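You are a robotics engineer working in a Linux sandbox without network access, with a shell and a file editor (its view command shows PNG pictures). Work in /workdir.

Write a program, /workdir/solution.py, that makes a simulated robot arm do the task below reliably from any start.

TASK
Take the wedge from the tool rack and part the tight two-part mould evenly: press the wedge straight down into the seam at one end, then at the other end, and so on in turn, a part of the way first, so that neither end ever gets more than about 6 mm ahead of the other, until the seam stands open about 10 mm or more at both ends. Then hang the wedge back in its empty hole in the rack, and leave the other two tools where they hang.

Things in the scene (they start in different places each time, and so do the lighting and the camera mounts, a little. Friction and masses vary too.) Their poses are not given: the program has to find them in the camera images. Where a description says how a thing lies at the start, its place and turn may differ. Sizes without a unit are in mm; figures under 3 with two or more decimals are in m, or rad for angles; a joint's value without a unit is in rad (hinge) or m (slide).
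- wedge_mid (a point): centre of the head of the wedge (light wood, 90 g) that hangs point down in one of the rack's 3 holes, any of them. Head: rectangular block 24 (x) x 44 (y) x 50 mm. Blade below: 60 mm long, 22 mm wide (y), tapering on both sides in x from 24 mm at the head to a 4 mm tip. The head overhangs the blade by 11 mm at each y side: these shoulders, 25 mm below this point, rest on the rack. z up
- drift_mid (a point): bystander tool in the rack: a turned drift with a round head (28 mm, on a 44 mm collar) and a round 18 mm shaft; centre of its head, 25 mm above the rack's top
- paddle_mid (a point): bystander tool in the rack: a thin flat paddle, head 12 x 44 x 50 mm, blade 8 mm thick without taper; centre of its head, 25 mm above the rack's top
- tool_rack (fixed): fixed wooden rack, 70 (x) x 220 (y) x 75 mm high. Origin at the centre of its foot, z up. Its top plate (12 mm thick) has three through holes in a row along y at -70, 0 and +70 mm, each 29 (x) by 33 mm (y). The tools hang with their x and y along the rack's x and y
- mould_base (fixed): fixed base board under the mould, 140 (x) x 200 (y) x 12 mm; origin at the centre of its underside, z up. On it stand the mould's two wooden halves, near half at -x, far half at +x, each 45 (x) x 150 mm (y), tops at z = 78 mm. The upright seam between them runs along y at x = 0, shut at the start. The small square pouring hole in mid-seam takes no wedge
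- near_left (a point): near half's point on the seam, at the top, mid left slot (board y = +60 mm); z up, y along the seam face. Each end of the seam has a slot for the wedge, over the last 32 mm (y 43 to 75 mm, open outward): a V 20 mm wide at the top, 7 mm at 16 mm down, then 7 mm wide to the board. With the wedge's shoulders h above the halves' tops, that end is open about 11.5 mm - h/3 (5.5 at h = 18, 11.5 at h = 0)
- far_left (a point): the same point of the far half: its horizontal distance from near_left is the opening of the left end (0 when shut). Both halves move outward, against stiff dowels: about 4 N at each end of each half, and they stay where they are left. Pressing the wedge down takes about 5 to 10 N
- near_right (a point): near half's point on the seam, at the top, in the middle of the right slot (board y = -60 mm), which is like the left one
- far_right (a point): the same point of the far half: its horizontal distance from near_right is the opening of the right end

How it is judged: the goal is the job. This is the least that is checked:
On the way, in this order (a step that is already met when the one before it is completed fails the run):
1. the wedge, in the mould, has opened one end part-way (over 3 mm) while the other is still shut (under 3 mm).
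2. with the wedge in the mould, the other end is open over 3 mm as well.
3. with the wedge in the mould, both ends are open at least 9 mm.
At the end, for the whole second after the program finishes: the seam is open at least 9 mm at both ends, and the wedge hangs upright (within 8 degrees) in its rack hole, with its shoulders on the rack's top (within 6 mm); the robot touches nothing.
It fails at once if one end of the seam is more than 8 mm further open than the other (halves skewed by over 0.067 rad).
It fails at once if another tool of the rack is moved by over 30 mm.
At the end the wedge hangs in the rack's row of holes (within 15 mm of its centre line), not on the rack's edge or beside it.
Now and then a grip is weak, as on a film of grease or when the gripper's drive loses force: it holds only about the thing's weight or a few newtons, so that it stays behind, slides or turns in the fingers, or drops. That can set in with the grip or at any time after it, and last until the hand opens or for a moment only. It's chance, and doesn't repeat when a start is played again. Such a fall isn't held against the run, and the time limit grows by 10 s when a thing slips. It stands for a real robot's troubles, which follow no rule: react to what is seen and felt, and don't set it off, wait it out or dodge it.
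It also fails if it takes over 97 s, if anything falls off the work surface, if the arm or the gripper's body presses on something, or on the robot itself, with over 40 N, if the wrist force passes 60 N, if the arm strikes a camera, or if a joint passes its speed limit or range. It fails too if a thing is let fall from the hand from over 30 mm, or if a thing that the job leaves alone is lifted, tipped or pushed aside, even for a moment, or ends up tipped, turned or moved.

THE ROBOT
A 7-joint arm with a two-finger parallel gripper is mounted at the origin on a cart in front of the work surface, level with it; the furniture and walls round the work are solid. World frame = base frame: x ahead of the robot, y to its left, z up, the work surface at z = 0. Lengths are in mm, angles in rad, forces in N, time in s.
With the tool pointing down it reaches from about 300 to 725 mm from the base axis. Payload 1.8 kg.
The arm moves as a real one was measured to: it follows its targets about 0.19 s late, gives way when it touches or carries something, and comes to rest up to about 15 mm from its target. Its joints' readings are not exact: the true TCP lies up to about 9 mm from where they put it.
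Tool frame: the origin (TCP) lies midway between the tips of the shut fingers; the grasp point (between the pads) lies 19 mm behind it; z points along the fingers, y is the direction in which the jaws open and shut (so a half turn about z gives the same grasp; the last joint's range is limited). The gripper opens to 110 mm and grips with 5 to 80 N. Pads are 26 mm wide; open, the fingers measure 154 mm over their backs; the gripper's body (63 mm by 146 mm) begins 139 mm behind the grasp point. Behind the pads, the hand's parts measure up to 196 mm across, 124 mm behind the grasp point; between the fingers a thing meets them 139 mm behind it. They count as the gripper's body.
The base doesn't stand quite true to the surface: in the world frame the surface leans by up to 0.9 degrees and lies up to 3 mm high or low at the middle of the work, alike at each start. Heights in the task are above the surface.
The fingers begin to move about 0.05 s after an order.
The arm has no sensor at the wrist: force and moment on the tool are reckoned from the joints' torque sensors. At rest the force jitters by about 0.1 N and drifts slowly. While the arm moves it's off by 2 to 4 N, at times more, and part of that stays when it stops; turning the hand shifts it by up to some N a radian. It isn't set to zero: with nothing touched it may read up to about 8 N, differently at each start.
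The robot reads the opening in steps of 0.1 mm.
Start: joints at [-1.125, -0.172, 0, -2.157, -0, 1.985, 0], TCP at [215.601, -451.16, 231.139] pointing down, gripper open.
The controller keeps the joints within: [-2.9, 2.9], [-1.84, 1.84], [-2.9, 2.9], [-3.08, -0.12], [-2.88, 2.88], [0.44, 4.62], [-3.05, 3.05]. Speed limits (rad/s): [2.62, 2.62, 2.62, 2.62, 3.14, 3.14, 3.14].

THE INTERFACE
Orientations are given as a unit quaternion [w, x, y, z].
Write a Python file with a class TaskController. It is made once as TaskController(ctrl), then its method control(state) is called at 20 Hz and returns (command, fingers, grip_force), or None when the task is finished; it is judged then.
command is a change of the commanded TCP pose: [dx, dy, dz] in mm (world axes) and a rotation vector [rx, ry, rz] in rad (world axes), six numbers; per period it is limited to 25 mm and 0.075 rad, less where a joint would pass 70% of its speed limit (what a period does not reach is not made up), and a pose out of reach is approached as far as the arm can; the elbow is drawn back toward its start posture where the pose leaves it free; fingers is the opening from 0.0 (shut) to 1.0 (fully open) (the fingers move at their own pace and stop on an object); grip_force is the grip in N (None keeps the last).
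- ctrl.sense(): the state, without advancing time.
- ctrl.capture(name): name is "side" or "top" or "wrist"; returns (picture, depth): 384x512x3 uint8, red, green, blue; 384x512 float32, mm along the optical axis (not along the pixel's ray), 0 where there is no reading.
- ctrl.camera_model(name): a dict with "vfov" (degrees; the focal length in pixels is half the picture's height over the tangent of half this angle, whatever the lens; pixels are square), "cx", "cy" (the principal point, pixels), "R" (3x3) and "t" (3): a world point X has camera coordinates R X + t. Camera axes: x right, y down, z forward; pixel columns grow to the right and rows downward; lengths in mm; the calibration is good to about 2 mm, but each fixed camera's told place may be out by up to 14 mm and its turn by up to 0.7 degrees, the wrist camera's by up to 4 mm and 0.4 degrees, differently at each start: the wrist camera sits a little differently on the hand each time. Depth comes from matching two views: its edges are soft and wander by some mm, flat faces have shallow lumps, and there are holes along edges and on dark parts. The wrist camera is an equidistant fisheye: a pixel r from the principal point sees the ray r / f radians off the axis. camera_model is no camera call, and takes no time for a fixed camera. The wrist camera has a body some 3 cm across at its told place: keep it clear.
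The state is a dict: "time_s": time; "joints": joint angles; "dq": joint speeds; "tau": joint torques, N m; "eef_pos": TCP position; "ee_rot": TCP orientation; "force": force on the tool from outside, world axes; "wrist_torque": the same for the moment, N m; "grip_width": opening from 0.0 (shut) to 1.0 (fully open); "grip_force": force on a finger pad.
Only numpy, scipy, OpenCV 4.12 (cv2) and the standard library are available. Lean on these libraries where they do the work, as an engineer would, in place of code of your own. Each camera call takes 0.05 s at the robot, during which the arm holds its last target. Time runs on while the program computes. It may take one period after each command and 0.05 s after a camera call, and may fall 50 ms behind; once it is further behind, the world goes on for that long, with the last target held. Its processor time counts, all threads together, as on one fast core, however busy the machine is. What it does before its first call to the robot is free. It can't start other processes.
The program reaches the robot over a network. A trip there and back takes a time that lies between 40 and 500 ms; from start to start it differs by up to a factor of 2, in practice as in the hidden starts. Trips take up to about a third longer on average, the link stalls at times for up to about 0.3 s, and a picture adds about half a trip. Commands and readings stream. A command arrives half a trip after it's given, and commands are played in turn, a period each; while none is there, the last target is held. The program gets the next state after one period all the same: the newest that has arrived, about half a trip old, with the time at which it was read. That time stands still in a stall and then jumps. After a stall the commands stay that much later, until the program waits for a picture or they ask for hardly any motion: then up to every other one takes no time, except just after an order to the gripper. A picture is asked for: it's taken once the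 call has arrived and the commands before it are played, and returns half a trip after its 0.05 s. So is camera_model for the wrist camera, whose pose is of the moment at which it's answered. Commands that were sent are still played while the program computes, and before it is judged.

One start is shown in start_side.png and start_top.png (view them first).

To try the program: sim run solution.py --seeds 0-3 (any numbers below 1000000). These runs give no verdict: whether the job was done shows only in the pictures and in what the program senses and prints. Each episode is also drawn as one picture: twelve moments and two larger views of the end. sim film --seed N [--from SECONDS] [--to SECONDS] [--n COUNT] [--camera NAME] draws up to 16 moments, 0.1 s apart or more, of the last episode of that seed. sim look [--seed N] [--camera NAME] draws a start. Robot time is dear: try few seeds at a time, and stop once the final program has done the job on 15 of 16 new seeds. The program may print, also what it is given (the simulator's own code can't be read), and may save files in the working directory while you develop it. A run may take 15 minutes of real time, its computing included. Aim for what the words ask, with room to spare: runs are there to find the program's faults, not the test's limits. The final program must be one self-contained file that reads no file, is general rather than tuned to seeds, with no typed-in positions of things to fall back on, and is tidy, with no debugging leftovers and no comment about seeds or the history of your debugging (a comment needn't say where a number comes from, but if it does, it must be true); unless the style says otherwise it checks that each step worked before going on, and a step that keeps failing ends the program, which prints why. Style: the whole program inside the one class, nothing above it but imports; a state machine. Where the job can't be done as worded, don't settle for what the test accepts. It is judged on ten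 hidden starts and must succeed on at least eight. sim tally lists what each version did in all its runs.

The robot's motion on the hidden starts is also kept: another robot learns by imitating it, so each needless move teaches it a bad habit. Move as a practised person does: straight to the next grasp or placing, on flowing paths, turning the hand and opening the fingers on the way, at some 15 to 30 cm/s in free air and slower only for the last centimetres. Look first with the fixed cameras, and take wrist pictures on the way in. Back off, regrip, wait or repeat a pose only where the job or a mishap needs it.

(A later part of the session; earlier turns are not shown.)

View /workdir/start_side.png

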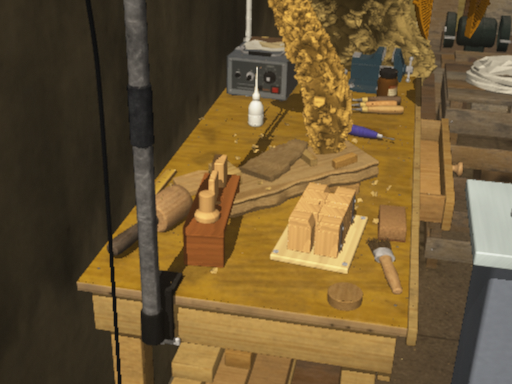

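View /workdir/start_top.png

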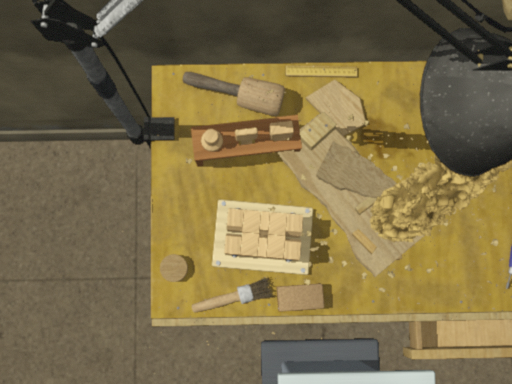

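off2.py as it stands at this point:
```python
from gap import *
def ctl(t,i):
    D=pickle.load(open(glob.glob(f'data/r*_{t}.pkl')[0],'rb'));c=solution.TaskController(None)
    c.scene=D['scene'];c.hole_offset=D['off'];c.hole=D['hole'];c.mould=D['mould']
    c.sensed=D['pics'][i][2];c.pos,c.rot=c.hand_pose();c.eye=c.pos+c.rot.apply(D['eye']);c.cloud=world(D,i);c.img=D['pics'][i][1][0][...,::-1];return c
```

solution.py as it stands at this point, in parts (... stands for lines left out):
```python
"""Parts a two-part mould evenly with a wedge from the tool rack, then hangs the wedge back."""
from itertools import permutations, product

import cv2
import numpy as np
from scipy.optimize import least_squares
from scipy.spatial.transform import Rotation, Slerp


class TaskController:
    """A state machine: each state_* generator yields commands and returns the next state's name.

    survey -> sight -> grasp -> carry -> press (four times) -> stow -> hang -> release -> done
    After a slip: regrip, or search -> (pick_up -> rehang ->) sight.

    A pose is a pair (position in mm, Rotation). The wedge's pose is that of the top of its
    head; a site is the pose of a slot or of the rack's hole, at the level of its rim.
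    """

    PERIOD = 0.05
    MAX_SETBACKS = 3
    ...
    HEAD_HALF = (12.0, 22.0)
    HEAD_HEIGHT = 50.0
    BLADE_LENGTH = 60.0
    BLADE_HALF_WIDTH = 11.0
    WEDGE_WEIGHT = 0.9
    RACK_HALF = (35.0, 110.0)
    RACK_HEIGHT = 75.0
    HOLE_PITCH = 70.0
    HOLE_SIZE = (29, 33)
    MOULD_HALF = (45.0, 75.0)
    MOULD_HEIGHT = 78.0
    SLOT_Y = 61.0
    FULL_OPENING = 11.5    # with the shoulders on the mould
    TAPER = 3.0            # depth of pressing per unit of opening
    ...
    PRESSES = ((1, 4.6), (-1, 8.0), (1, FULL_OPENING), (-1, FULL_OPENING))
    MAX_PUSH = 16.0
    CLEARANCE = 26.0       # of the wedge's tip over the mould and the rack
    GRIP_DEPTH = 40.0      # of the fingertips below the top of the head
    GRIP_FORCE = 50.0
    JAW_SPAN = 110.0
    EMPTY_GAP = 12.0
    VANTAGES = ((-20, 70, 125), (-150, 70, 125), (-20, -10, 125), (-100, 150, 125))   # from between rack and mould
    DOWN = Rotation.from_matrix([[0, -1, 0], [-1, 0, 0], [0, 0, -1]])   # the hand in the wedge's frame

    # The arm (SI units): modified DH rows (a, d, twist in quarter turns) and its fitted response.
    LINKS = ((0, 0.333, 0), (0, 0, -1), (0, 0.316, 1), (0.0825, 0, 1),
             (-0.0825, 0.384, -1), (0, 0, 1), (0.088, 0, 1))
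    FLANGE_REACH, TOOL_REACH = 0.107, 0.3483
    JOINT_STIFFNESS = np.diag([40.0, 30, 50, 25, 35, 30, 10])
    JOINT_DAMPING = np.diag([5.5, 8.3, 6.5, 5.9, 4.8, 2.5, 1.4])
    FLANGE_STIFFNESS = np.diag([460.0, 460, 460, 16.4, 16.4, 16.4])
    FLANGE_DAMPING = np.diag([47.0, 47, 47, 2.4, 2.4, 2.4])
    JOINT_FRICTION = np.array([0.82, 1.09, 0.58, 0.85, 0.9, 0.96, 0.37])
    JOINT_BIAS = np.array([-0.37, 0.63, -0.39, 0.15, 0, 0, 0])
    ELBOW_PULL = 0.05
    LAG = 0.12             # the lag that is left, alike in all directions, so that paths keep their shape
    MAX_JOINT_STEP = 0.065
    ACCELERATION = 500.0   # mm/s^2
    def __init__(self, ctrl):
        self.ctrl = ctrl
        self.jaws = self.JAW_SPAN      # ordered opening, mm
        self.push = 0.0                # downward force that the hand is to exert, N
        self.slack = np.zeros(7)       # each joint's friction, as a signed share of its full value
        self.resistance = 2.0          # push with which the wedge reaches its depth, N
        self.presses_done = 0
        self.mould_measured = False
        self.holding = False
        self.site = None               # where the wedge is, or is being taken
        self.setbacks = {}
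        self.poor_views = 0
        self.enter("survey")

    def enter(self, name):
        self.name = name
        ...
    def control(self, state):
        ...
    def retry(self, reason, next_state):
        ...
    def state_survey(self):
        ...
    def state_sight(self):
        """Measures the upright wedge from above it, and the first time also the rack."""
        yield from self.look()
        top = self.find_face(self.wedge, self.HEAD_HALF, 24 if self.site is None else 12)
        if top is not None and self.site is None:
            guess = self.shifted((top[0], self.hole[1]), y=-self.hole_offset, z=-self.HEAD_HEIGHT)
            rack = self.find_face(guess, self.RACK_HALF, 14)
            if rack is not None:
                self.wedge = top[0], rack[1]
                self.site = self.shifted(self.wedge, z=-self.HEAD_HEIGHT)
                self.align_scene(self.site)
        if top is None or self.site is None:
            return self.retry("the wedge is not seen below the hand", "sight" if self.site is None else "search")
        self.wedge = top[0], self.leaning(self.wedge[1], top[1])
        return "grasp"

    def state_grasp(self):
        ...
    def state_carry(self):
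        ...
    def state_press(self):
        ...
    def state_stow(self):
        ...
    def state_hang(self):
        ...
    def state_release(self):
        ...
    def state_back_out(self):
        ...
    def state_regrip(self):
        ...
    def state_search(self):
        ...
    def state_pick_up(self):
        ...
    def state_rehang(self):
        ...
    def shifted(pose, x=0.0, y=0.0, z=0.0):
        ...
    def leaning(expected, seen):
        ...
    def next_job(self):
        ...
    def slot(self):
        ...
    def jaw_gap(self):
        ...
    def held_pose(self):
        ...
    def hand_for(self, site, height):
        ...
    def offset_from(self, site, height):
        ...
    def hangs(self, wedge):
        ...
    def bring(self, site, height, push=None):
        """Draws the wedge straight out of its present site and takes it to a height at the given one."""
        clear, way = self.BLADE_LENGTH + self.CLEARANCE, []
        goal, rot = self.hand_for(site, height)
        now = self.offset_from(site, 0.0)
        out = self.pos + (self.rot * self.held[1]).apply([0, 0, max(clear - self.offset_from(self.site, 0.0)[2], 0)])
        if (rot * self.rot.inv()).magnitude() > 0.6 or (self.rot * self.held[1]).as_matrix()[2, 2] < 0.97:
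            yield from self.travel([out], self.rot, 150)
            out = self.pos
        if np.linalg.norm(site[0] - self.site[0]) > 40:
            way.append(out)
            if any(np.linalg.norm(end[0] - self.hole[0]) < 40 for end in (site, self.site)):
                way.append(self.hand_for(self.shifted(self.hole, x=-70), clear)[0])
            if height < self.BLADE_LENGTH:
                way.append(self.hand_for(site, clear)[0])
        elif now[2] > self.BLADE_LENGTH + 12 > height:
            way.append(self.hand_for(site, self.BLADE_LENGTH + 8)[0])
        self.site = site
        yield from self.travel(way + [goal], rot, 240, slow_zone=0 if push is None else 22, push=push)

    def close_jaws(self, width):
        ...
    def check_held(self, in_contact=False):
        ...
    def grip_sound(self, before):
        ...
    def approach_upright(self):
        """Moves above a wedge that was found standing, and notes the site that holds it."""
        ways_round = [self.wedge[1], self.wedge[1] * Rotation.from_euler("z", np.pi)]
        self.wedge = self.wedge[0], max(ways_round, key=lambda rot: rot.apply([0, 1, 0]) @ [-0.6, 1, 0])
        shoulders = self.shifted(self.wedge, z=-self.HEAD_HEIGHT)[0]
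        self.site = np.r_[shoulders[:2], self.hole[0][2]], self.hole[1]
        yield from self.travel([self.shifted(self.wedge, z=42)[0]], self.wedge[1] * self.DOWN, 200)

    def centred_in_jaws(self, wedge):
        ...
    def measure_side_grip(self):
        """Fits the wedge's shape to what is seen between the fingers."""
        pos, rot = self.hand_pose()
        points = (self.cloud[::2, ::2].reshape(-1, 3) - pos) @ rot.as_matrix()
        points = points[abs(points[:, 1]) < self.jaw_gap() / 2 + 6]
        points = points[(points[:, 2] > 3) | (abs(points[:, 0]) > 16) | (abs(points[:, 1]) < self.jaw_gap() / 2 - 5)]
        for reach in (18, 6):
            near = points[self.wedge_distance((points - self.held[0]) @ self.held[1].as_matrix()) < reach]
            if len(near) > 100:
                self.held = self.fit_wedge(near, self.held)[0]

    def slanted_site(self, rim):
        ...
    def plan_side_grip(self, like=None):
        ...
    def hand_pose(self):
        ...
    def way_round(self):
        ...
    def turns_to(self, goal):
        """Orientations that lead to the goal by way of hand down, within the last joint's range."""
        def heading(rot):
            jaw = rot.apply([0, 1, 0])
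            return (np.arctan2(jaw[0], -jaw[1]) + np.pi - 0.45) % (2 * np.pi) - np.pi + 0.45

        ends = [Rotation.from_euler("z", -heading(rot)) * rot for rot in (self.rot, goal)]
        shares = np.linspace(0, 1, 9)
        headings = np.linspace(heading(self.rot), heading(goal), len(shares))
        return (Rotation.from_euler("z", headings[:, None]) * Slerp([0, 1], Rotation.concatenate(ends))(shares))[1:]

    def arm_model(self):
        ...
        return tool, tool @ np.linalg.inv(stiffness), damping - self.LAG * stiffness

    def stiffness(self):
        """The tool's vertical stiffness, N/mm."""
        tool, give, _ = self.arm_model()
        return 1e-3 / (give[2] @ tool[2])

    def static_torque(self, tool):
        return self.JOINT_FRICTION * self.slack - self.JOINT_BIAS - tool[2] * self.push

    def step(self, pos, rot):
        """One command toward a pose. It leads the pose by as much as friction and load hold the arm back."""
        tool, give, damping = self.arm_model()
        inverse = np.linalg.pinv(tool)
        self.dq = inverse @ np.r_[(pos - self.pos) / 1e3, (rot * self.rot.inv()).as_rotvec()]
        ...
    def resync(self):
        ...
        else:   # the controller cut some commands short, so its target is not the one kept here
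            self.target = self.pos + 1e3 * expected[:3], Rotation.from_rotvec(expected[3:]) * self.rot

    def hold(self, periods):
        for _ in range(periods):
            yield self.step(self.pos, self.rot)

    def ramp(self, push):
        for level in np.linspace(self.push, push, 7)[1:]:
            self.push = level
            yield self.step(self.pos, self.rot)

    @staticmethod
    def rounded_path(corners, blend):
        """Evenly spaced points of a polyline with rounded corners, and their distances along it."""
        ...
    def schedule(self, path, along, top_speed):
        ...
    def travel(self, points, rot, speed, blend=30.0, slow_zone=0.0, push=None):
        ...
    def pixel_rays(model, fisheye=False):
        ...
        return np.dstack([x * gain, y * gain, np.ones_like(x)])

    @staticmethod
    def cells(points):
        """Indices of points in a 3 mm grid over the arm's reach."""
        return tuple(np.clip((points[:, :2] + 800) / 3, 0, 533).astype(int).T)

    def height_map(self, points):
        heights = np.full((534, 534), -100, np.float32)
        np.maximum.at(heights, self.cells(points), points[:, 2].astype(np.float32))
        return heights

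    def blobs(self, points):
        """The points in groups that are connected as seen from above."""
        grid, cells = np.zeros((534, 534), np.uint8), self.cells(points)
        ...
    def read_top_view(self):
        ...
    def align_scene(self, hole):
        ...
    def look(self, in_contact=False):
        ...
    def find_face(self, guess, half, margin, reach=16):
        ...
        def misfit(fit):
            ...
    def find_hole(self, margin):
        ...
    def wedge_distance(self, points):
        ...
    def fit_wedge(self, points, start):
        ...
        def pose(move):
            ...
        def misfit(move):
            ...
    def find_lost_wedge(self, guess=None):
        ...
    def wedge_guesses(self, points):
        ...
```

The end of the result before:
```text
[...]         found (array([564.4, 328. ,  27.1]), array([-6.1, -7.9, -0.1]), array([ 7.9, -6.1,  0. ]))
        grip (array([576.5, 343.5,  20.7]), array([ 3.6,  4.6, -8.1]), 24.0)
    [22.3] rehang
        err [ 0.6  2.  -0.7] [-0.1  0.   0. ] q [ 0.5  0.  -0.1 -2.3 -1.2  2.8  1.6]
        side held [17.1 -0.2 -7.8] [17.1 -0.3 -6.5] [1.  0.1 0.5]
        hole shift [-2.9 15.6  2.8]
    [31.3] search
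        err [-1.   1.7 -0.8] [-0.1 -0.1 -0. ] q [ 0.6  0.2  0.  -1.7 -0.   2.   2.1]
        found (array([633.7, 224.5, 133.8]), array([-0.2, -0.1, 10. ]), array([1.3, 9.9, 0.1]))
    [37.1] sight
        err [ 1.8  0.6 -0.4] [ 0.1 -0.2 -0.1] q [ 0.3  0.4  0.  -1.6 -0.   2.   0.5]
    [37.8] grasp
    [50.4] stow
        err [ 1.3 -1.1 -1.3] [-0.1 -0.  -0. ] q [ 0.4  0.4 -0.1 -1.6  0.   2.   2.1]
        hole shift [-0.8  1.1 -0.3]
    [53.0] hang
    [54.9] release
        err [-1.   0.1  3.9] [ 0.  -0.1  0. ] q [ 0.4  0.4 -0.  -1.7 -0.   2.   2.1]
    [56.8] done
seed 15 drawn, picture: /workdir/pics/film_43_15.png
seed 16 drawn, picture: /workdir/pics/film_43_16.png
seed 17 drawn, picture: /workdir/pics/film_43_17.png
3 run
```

```bash
cd /workdir; python -c "
from off2 import *
D=pickle.load(open(glob.glob('data/r*_dc86.pkl')[0],'rb'));ims=[]
for i in range(2,10):
    c=ctl('dc86',i);print(i,c.sensed['time_s'],c.mould[1].inv().apply(c.pos-c.mould[0]),np.degrees((c.rot*c.DOWN.inv()*c.mould[1].inv()).as_rotvec()),c.sensed['force']);ims.append(c.img[40:330,100:420])
cv2.imwrite('a.png',np.vstack([np.hstack(ims[:4]),np.hstack(ims[4:])]))"; sim film --seed 16 --from 8 --to 19 --n 12
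```

View /workdir/a.png

```text
2 9.7417 [ 3.1 57.7 93.9] [-0.4 -0.2 -0.5] [-0.1 -0.2  2.9]
3 12.125 [ 6.  58.  92.6] [17.9 15.3 -0.1] [-2.3 -3.4 21.8]
4 13.8167 [ -1.9  58.2 126.5] [19.2 14.9  0.4] [ 0.9 -0.2 -0. ]
5 15.6583 [-3.8 59.  59.1] [16.4 16.3  0.2] [-0.6  0.1  3.4]
6 16.6917 [-2.8 59.2 59.2] [16.4 16.1  0.3] [0.2 0.5 0.8]
7 21.0333 [  0.3 -60.2  19.6] [0.  0.  0.1] [-0.4 -0.7  5.4]
8 24.075 [-0.6 59.8 11.4] [6.1 1.2 0.2] [ 0.3 -0.7  9.5]
9 27.3 [ -0.9 -62.8  10.4] [6.1 1.6 0.2] [ 0.6 -0.2  8. ]
picture: /workdir/pics/part_4_16.png
```

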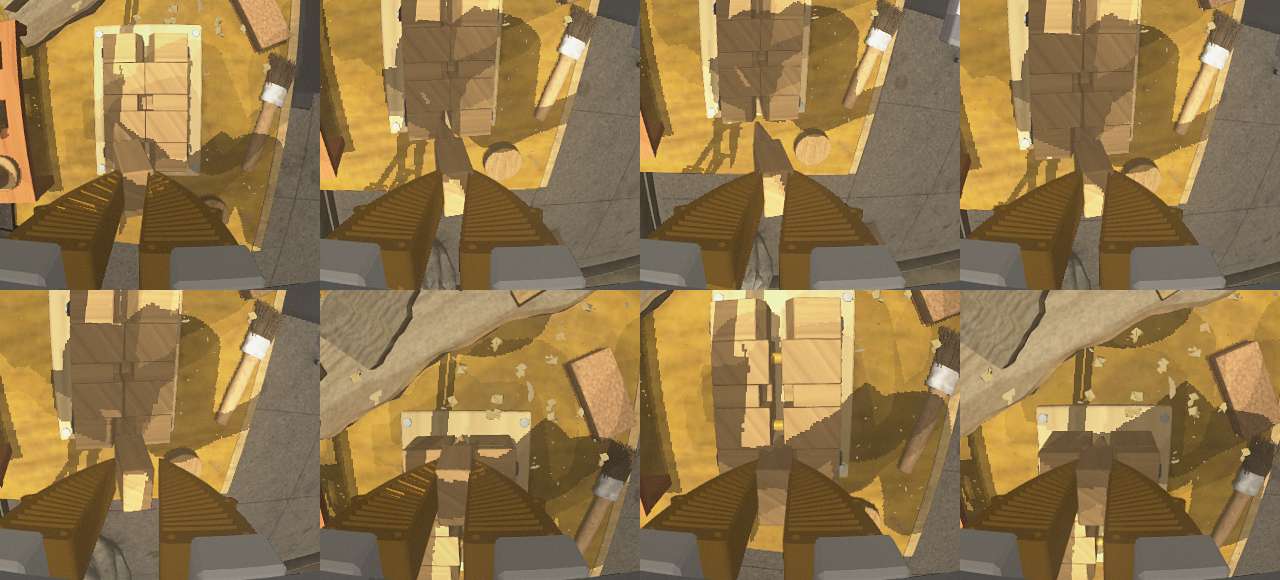

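```bash
cd /workdir; sed -i 's/self.HEAD_HALF, 24 if self.site is None/self.HEAD_HALF, 28 if self.site is None/' solution.py; cat > weak.py <<'E'
Dev2=TaskController
class TaskController(Dev2):
    on=False;used=()
    def control(s,st):
        out=Dev2.control(s,st)
        if out is None: return out
        key=s.presses_done
        plan=[(0,2),(1,3),(0,4)][int(s.hole_offset/70)+1]
        if s.holding and key in plan and key not in s.used and s.name in('press','hang'):
            site=s.slot() if key<4 else s.hole;l=site[1].inv().apply(s.pos-site[0])
            if np.hypot(*l[:2])<8 and l[2]<42: s.on=True;s.used+=(key,);print('WEAK',key)
        if s.jaws>0: s.on=False
        return (out[0],24.6/110,5.) if s.on else out
E
./go 18-20 weak.py | grep -v "  err"
```

```text
seed 18: ran (40.62 s, 0.05 s of it while the program computed)
  peaks (forces smoothed over 0.04 s; joint_speed as a share of its limit): {'wrist_N': 7.33, 'joint_speed': 0.46}
  printed:
    log 25424_3c62
    [0.0] survey
    [4.8] sight
    [6.0] grasp
    [7.7] carry
        at [ 0.2  1.1 85.6] held [ -1.7   0.  -40.4] 0 push -0.9 grip 50
    [11.2] press
    WEAK 0
        at [-1.8  0.3 32.1] held [ -2.7   0.1 -57.4] 0 push 2.0 grip 0
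    Recovering: the wedge slid in the fingers
    [13.3] regrip
    [14.6] grasp
    [15.8] press
        at [-0.9  0.5 21.4] held [ -0.2   0.1 -40.6] 0 push 2.0 grip 50
    [17.3] press
        at [-0.1  0.2  9.5] held [ -0.4  -0.1 -40.7] 0 push 2.4 grip 50
    [20.6] press
    WEAK 2
        at [-1.6  1.6 18.1] held [ -0.7   0.1 -67.2] 4 push 3.8 grip 0
    Recovering: the wedge slid in the fingers
    [24.0] regrip
    [25.4] grasp
    [26.6] press
        at [-1.4  1.8 -1.5] held [  0.6   0.3 -38.5] 0 push 3.8 grip 50
    [28.1] press
        at [-0.7  0.  -1.6] held [  0.7   0.2 -38.5] 0 push 3.8 grip 50
    [31.7] stow
        at [ 1.1  0.  76.3] held [  0.6   0.4 -38.4] 0 push -0.9 grip 50
        hole shift [-2.   0.9 -1.3]
    [34.8] hang
        at [-0.  -1.4 -1. ] held [  1.    0.2 -38.4] 0 push 0.5 grip 50
    [36.9] release
    [39.1] done
seed 19: ran (41.97 s)
  peaks (forces smoothed over 0.04 s; joint_speed as a share of its limit): {'wrist_N': 9.71, 'joint_speed': 0.47}
  printed:
    log 25425_2498
    [0.0] survey
    [4.7] sight
    [5.9] grasp
    [7.8] carry
        at [ 2.6  1.7 85.1] held [ -2.2  -2.4 -40.3] 0 push -0.9 grip 50
    [11.3] press
    WEAK 0
        at [-0.9  0.5 33.2] held [ -3.5  -3.2 -58.4] 0 push 2.0 grip 0
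    Recovering: the wedge slid in the fingers
    [13.5] regrip
    [14.9] grasp
    [16.3] press
        at [-0.1 -0.1 22. ] held [  0.1  -2.6 -41.2] 0 push 2.0 grip 50
    [18.1] press
        at [0.  0.3 9.7] held [  0.1  -2.7 -41.3] 0 push 2.7 grip 50
    [21.4] press
    WEAK 2
        at [-1.6 -1.5 18.9] held [ -0.8  -3.  -68.9] 0 push 4.3 grip 1
    Recovering: the wedge slid in the fingers
    [24.9] regrip
    [26.2] grasp
    [27.6] press
        at [ 0.5 -0.1 -0.5] held [  0.4  -2.3 -39.6] 0 push 4.3 grip 50
    [29.3] press
        at [-0.5  0.3 -2.6] held [  0.3  -2.3 -39.5] 0 push 4.3 grip 50
    [32.9] stow
        at [ 0.9 -0.2 76. ] held [  0.4  -2.3 -39.4] 0 push -0.9 grip 50
        hole shift [-3.  -0.1 -1.8]
    [36.0] hang
        at [-0.   0.8 -0.2] held [  0.3  -2.4 -39.5] 0 push 0.5 grip 50
    [38.3] release
    [40.5] done
seed 20: ran (37.22 s, 0.05 s of it while the program computed)
  peaks (forces smoothed over 0.04 s; joint_speed as a share of its limit): {'wrist_N': 9.03, 'joint_speed': 0.46}
  printed:
    log 25425_8e6c
    [0.0] survey
    [4.1] sight
    [5.0] grasp
    [6.5] carry
        at [-0.   2.1 87.1] held [ -2.6  -0.4 -41.3] 0 push -0.9 grip 50
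    [9.3] press
    WEAK 0
        at [-1.1 -0.2 33. ] held [ -3.1  -0.6 -59.2] 0 push 2.0 grip 0
    Recovering: the wedge slid in the fingers
    [11.2] regrip
    [12.2] grasp
    [13.2] press
        at [-0.1 -0.2 21.3] held [  0.8  -0.5 -40.8] 0 push 2.0 grip 24
    Recovering: the wedge slid in the fingers
    [14.3] regrip
    [15.4] grasp
    [16.0] press
        at [ 0.1  1.7 11.5] held [ -0.7  -0.4 -41.7] 0 push 2.0 grip 50
    [19.1] press
    WEAK 2
        at [-1.8  0.5 17.6] held [ -0.6   0.1 -68.6] 3 push 4.6 grip 0
    Recovering: the wedge slid in the fingers
    [22.2] regrip
    [23.2] grasp
    [24.4] press
        at [-1.1  0.6 -0.9] held [ -0.1  -0.5 -42. ] 0 push 4.6 grip 50
    [25.8] press
        at [-0.6  0.4 -1.6] held [  0.2  -0.5 -42. ] 0 push 4.6 grip 50
    [29.0] stow
        at [ 2.  -0.6 76.1] held [  0.1  -1.2 -41.9] 0 push -0.9 grip 50
        hole shift [-2.1  0.8 -0.8]
    [31.8] hang
        at [-0.4 -0.9 -0.4] held [  0.1  -0.8 -41.9] 0 push 0.5 grip 50
    [33.7] release
    [35.7] done
seed 18 drawn, picture: /workdir/pics/film_46_18.png
seed 19 drawn, picture: /workdir/pics/film_46_19.png
seed 20 drawn, picture: /workdir/pics/film_46_20.png
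3 run
```

```bash
cd /workdir; python - <<'E'
s=open('solution.py').read()
s=s.replace('''"""Parts a two-part mould evenly with a wedge from the tool rack, then hangs the wedge back."""\n''','')
s=s.replace('''    """A state machine: each state_* generator yields commands and returns the next state's name.

''','''    """Parts a two-part mould evenly with the wedge from the tool rack, then hangs the wedge back.

    A state machine: each state_* generator yields commands and returns the next state's name.
''')
s=s.replace("After a slip: regrip, or search -> (pick_up -> rehang ->) sight.","After a mishap: back_out, regrip, or search -> (pick_up -> rehang -> search ->) sight.")
s=s.replace('''        def heading(rot):
            jaw = rot.apply([0, 1, 0])
            return (np.arctan2(jaw[0], -jaw[1]) + np.pi - 0.45) % (2 * np.pi) - np.pi + 0.45
''','''        bearing = np.arctan2(self.pos[1], self.pos[0])

        def heading(rot):
            jaw = rot.apply([0, 1, 0])
            return (np.arctan2(jaw[0], -jaw[1]) - bearing + np.pi) % (2 * np.pi) - np.pi + bearing
''')
s=s.replace('''        ways_round = [self.wedge[1],''','''        # Of the two equal grips, take the one with the camera to the right of the hand or beyond it.
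        ways_round = [self.wedge[1],''')
s=s.replace('''        self.site = None               # where the wedge is, or is being taken
''','''        self.site = None               # where the wedge is, or is being taken
        self.wedge = None              # its pose in the world when it was last seen free
        self.held = None               # its pose in the hand
        self.hole = self.mould = None  # poses of the hole's rim and of the middle of the mould's top
        self.pos = self.rot = None     # pose that the hand is meant to have
        self.target = None             # commanded pose, which leads that one
''')
s=s.replace('''    VANTAGES = ((-20, 70, 125), (-150, 70, 125), (-20, -10, 125), (-100, 150, 125))   # from between rack and mould
''','''    # Where to look for a lost wedge from, relative to the point between the rack and the mould.
    VANTAGES = ((-20, 70, 125), (-150, 70, 125), (-20, -10, 125), (-100, 150, 125))
''')
s=s.replace('''        if (rot * self.rot.inv()).magnitude() > 0.6 or (self.rot * self.held[1]).as_matrix()[2, 2] < 0.97:
''','''        askew = (rot * self.rot.inv()).magnitude() > 0.6 or (self.rot * self.held[1]).as_matrix()[2, 2] < 0.97
        if askew:
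''')
s=s.replace('''        """Fits the wedge's shape to what is seen between''','''        """Fits the wedge's shape to what is seen between''')
s=s.replace('''    def static_torque(self, tool):
''','''    def static_torque(self, tool):
        """Joint torques that overcome friction and give the wanted push."""
''').replace('''    def ramp(self, push):
''','''    def ramp(self, push):
        """Changes the push smoothly, on the spot."""
''').replace('''    def height_map(self, points):
''','''    def height_map(self, points):
        """Highest point in each cell of the grid; -100 where there is none."""
''')
open('solution.py','w').write(s)
E
python -m pyflakes solution.py 2>&1 | head; awk 'length>125' solution.py; wc -l solution.py; sim run solution.py --seeds 1000-1007
```

```text
        _, score, _, (column, row) = cv2.minMaxLoc(cv2.matchTemplate(np.sign(votes).astype(np.float32), pattern, cv2.TM_CCORR))
            rot = Rotation.from_euler("ZYZ", [np.degrees(np.arctan2(main[1], main[0])) + 90 * quarter, tilt, roll], degrees=True)
802 solution.py
seed 1000: ran (32.75 s)
  peaks (forces smoothed over 0.04 s; joint_speed as a share of its limit): {'wrist_N': 7.53, 'joint_speed': 0.46}
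seed 1001: ran (29.91 s)
  peaks (forces smoothed over 0.04 s; joint_speed as a share of its limit): {'wrist_N': 7.07, 'joint_speed': 0.46}
seed 1002: ran (33.29 s)
  peaks (forces smoothed over 0.04 s; joint_speed as a share of its limit): {'wrist_N': 7.69, 'joint_speed': 0.47}
seed 1003: ran (29.01 s)
  peaks (forces smoothed over 0.04 s; joint_speed as a share of its limit): {'wrist_N': 7.34, 'joint_speed': 0.47}
seed 1004: ran (31.03 s)
  peaks (forces smoothed over 0.04 s; joint_speed as a share of its limit): {'wrist_N': 7.03, 'joint_speed': 0.45}
seed 1005: ran (33.76 s)
  peaks (forces smoothed over 0.04 s; joint_speed as a share of its limit): {'wrist_N': 7.52, 'joint_speed': 0.47}
seed 1006: ran (29.91 s)
  peaks (forces smoothed over 0.04 s; joint_speed as a share of its limit): {'wrist_N': 8.18, 'joint_speed': 0.47}
seed 1007: ran (36.48 s, 0.21 s of it while the program computed)
  peaks (forces smoothed over 0.04 s; joint_speed as a share of its limit): {'wrist_N': 7.24, 'joint_speed': 0.48}
  printed:
    Recovering: the wedge slipped out of the hand
seed 1000 drawn, picture: /workdir/pics/film_54_1000.png
seed 1001 drawn, picture: /workdir/pics/film_54_1001.png
seed 1002 drawn, picture: /workdir/pics/film_54_1002.png
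seed 1003 drawn, picture: /workdir/pics/film_54_1003.png
seed 1004 drawn, picture: /workdir/pics/film_54_1004.png
seed 1005 drawn, picture: /workdir/pics/film_54_1005.png
seed 1006 drawn, picture: /workdir/pics/film_54_1006.png
seed 1007 drawn, picture: /workdir/pics/film_54_1007.png
8 run
```

```bash
cd /workdir; sim run solution.py --seeds 1008-1015; python -c "
import cv2,glob,numpy as np
for k,name in ((1000,'a'),(1008,'b')):
    ims=[]
    for s in range(k,k+8):
        im=cv2.imread(sorted(glob.glob(f'pics/film_*_{s}.png'))[-1]);c=im[675+10:675+300,200:560].copy()
        side=cv2.resize(im[450+70:450+200,900+50:900+240],(360,246));ims.append(np.vstack([c,side]))
        cv2.putText(ims[-1],str(s),(5,20),0,.7,(255,255,255),2)
    cv2.imwrite(name+'.png',np.vstack([np.hstack(ims[:4]),np.hstack(ims[4:])]))
"
```

View /workdir/a.png

View /workdir/b.png

```text
seed 1008: ran (29.43 s)
  peaks (forces smoothed over 0.04 s; joint_speed as a share of its limit): {'wrist_N': 6.95, 'joint_speed': 0.48}
seed 1009: ran (31.36 s)
  peaks (forces smoothed over 0.04 s; joint_speed as a share of its limit): {'wrist_N': 6.93, 'joint_speed': 0.47}
seed 1010: ran (28.37 s)
  peaks (forces smoothed over 0.04 s; joint_speed as a share of its limit): {'wrist_N': 6.99, 'joint_speed': 0.48}
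seed 1011: ran (30.52 s)
  peaks (forces smoothed over 0.04 s; joint_speed as a share of its limit): {'wrist_N': 7.2, 'joint_speed': 0.45}
seed 1012: ran (31.06 s)
  peaks (forces smoothed over 0.04 s; joint_speed as a share of its limit): {'wrist_N': 6.7, 'joint_speed': 0.48}
seed 1013: ran (32.89 s)
  peaks (forces smoothed over 0.04 s; joint_speed as a share of its limit): {'wrist_N': 7.37, 'joint_speed': 0.48}
seed 1014: ran (33.06 s, 0.05 s of it while the program computed)
  peaks (forces smoothed over 0.04 s; joint_speed as a share of its limit): {'wrist_N': 6.9, 'joint_speed': 0.46}
seed 1015: ran (30.65 s)
  peaks (forces smoothed over 0.04 s; joint_speed as a share of its limit): {'wrist_N': 3.39, 'joint_speed': 0.48}
seed 1008 drawn, picture: /workdir/pics/film_62_1008.png
seed 1009 drawn, picture: /workdir/pics/film_62_1009.png
seed 1010 drawn, picture: /workdir/pics/film_62_1010.png
seed 1011 drawn, picture: /workdir/pics/film_62_1011.png
seed 1012 drawn, picture: /workdir/pics/film_62_1012.png
seed 1013 drawn, picture: /workdir/pics/film_62_1013.png
seed 1014 drawn, picture: /workdir/pics/film_62_1014.png
seed 1015 drawn, picture: /workdir/pics/film_62_1015.png
8 run
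```

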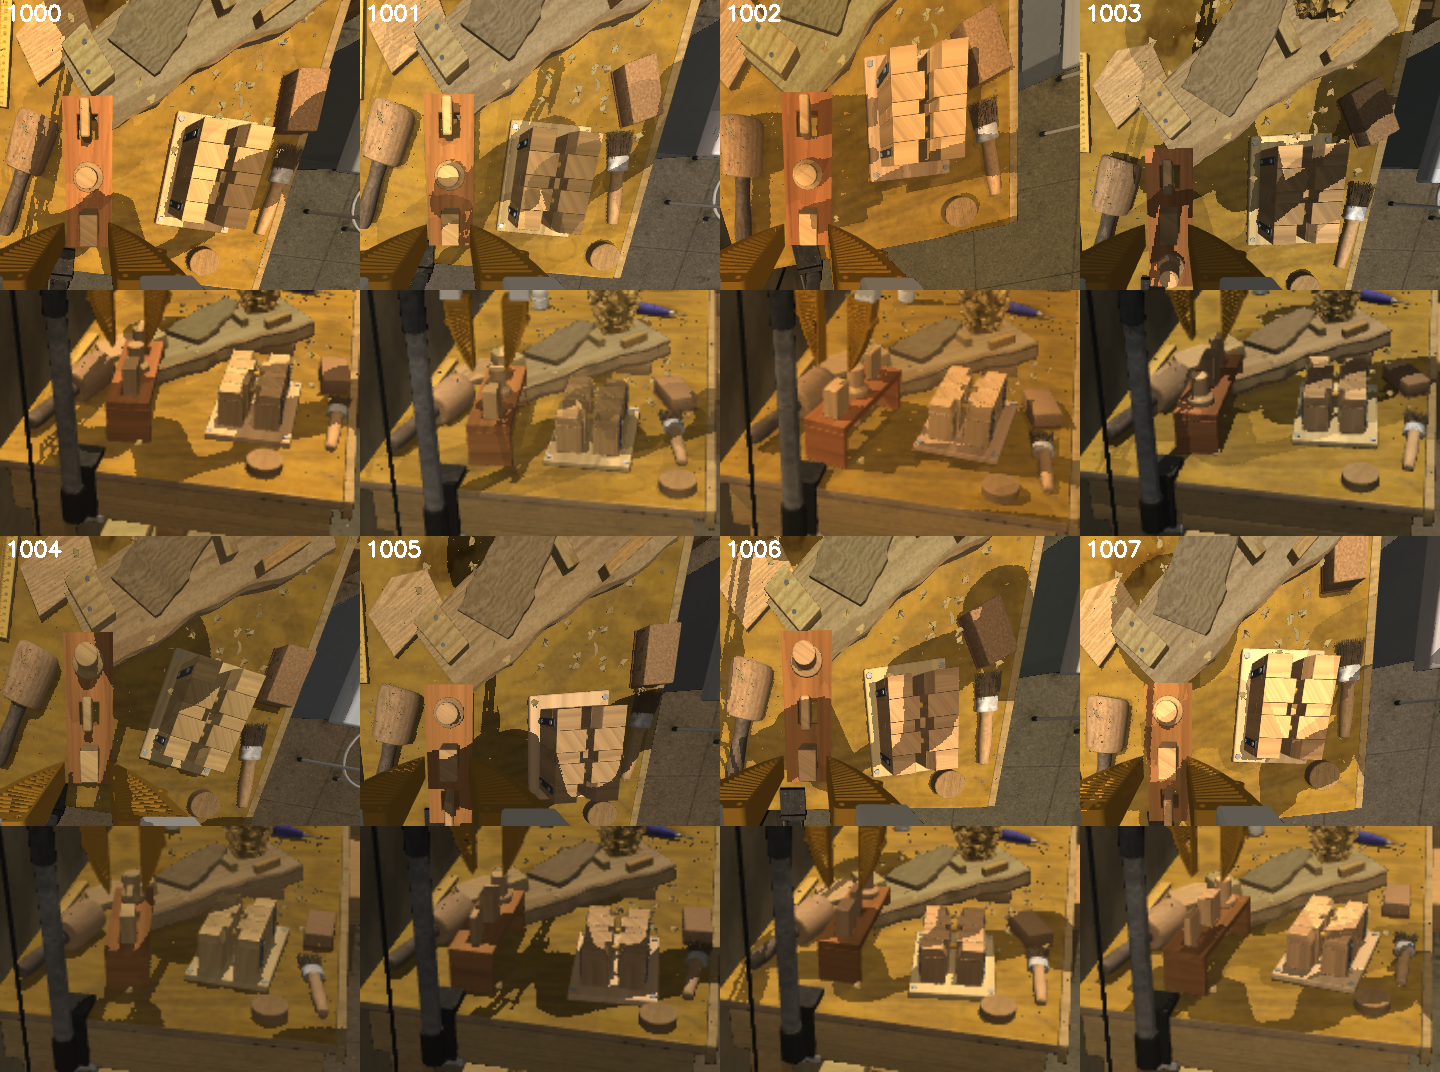

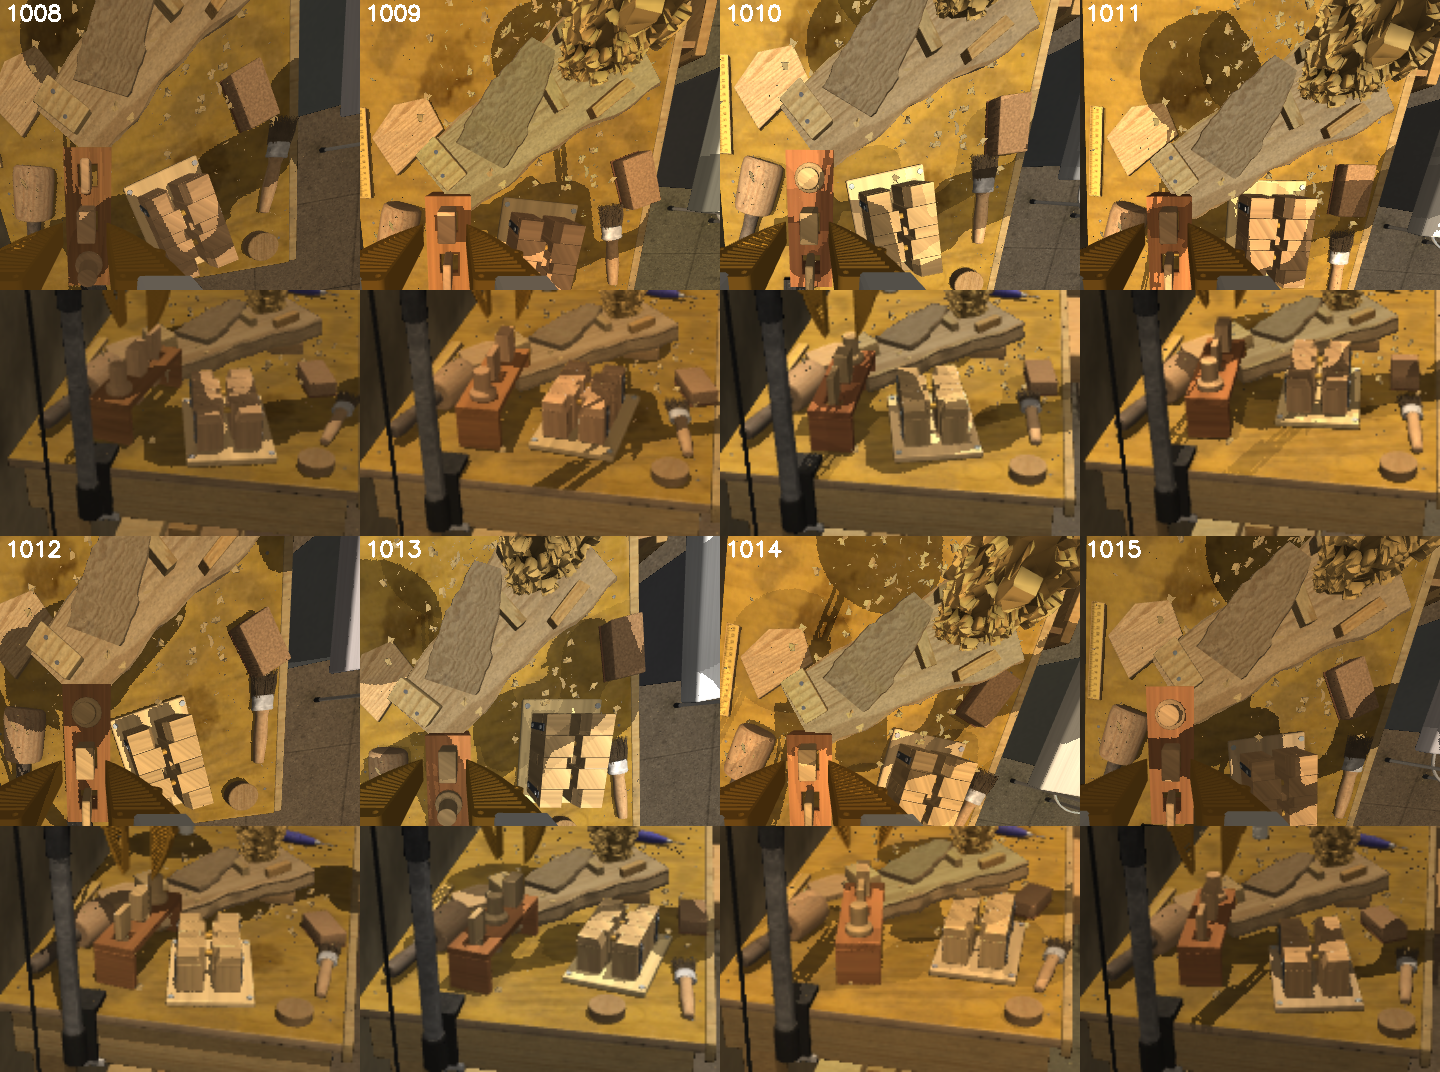

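```bash
cd /workdir; sim film --seed 1007 --from 6 --to 14 --n 12; ./go 1015 meas.py | grep -v "  err"; python gap2.py $(ls -t data/r*.pkl | head -1); cp $(ls -t pics/part_*_1007.png | head -1) b.png
```

View /workdir/a.png

View /workdir/b.png

```text
picture: /workdir/pics/part_5_1007.png
seed 1015: ran (33.21 s)
  peaks (forces smoothed over 0.04 s; joint_speed as a share of its limit): {'wrist_N': 6.89, 'joint_speed': 0.48}
  printed:
    log 25785_4b0f
    [0.0] survey
    [4.6] sight
    [5.5] grasp
    [7.3] carry
        at [-2.7  1.9 85.7] held [ -2.5   2.4 -40.3] 0 push -0.9 grip 50
    [10.4] press
        at [ 0.4  0.3 20.4] held [ -2.4   2.4 -40.4] 0 push 2.0 grip 50
    [12.4] press
        at [ 0.  -0.6  9.5] held [ -2.6   2.4 -40.4] 0 push 1.8 grip 50
    [15.5] press
        at [ 0.9  0.3 -1. ] held [ -2.6   2.4 -40.5] 0 push 3.5 grip 50
    [18.7] press
        at [-0.3  0.2 -2.4] held [ -2.6   2.3 -40.5] 0 push 3.5 grip 50
    [22.2] stow
        at [ 0.1 -0.7 76.2] held [ -2.6   2.5 -40.4] 0 push -0.9 grip 50
        hole shift [-0.9 -0.1 -1.6]
    [25.0] hang
        at [-0.1 -1.3 -0.5] held [ -2.4   2.3 -40.4] 0 push 0.5 grip 50
    [27.1] release
    [29.1] meas
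    GAP L,R [10.2  9.8] mid 10.1 shift 1.7
    [31.7] done
seed 1015 drawn, picture: /workdir/pics/film_63_1015.png
1 run
data/r25785_4b0f.pkl gap at y=+28,-28 (np.float64(11.75), np.float64(11.75))
```

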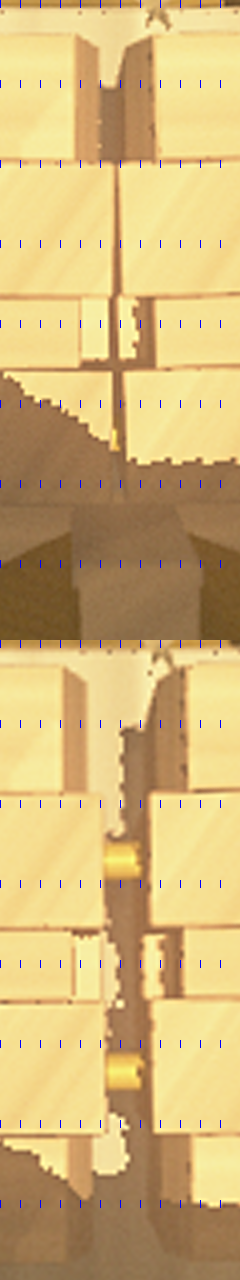

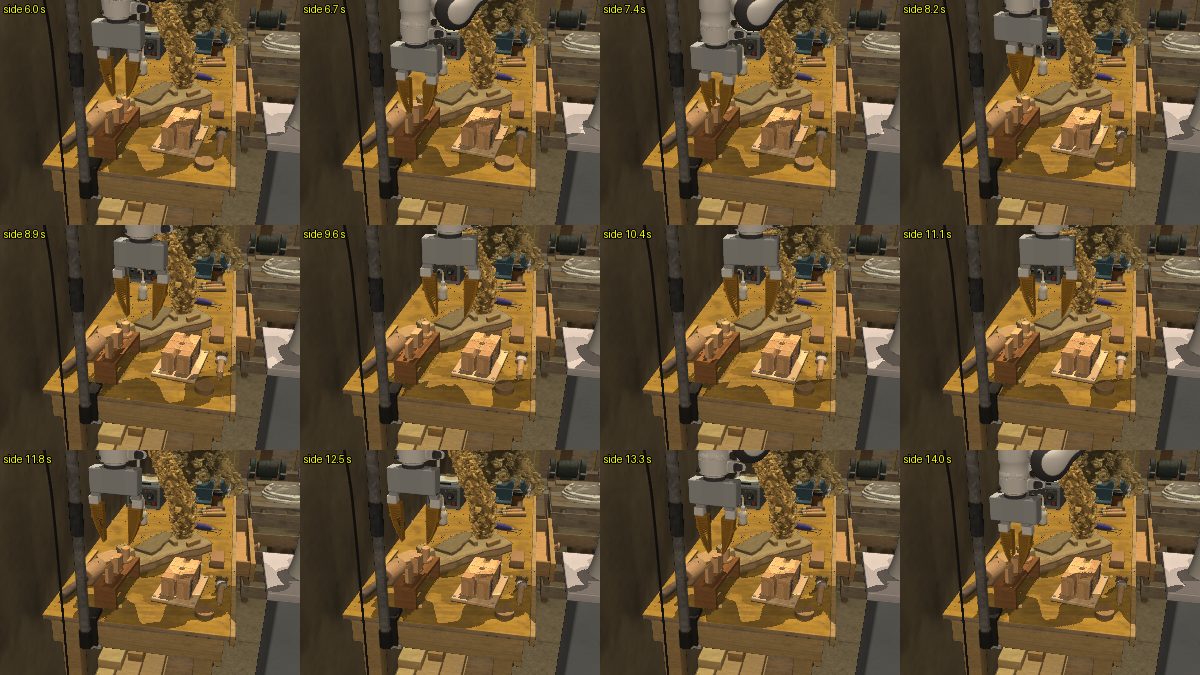

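```bash
cd /workdir; python -c "
import cv2,numpy as np
o=[]
for f in ('film_62_1015','film_62_1009'):
    im=cv2.imread(f'pics/{f}.png');a=im[675+170:675+310,260:470];a=np.clip(255*(a/255.)**.6,0,255).astype('u1')
    o.append(np.hstack([cv2.resize(a,None,fx=3.5,fy=3.5,interpolation=cv2.INTER_CUBIC),cv2.resize(im[675:1125,600:1200],(653,490))]))
cv2.imwrite('a.png',np.vstack(o))"; sim tally | tail -8
```

View /workdir/a.png

```text
version 7, dev.py: 4 runs, on seeds 11-14; peak wrist force 3 N, highest fall 68 mm, largest shift of a thing to be left alone 0 mm
version 8, dev.py: 4 runs, on seeds 11-14; peak wrist force 21 N, highest fall 102 mm, largest shift of a thing to be left alone 2 mm
version 9, dev.py: 4 runs, on seeds 11-14; peak wrist force 37 N, highest fall 85 mm, largest shift of a thing to be left alone 0 mm
version 10, dev.py: 1 runs, on seeds 12; peak wrist force 7 N, highest fall 0 mm, largest shift of a thing to be left alone 0 mm
version 11, dev.py: 3 runs, on seeds 15-17; peak wrist force 22 N, highest fall 69 mm, largest shift of a thing to be left alone 0 mm
version 12, dev.py: 3 runs, on seeds 18-20; peak wrist force 10 N, highest fall 19 mm, largest shift of a thing to be left alone 0 mm
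version 13, solution.py as it stands: 16 runs, on seeds 1000-1015; peak wrist force 8 N, highest fall 0 mm, largest shift of a thing to be left alone 0 mm
version 14, dev.py: 1 runs, on seeds 1015; peak wrist force 7 N, highest fall 0 mm, largest shift of a thing to be left alone 0 mm
```

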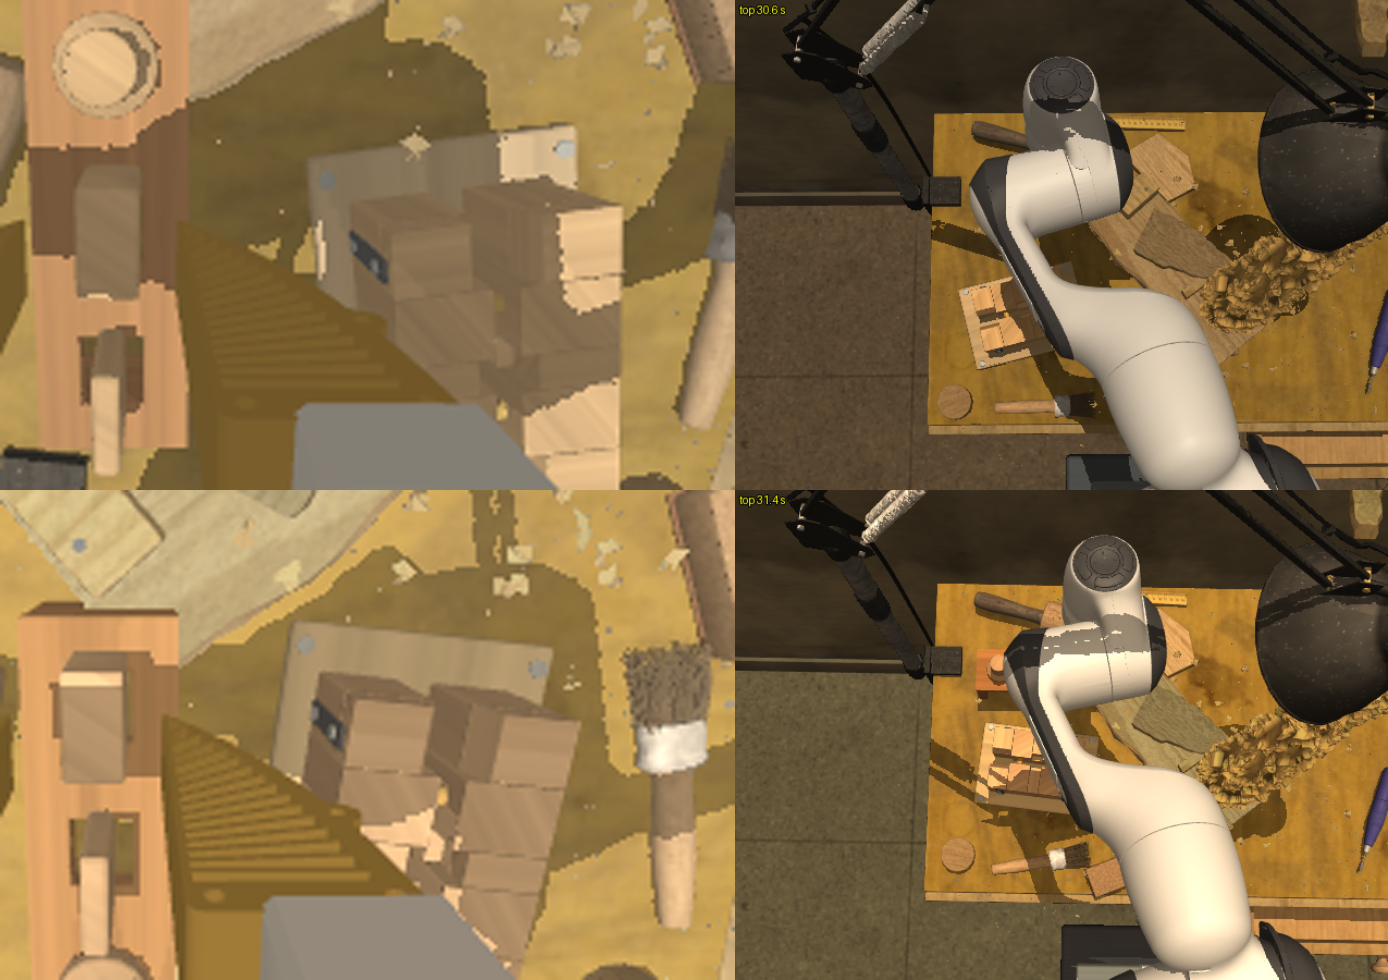

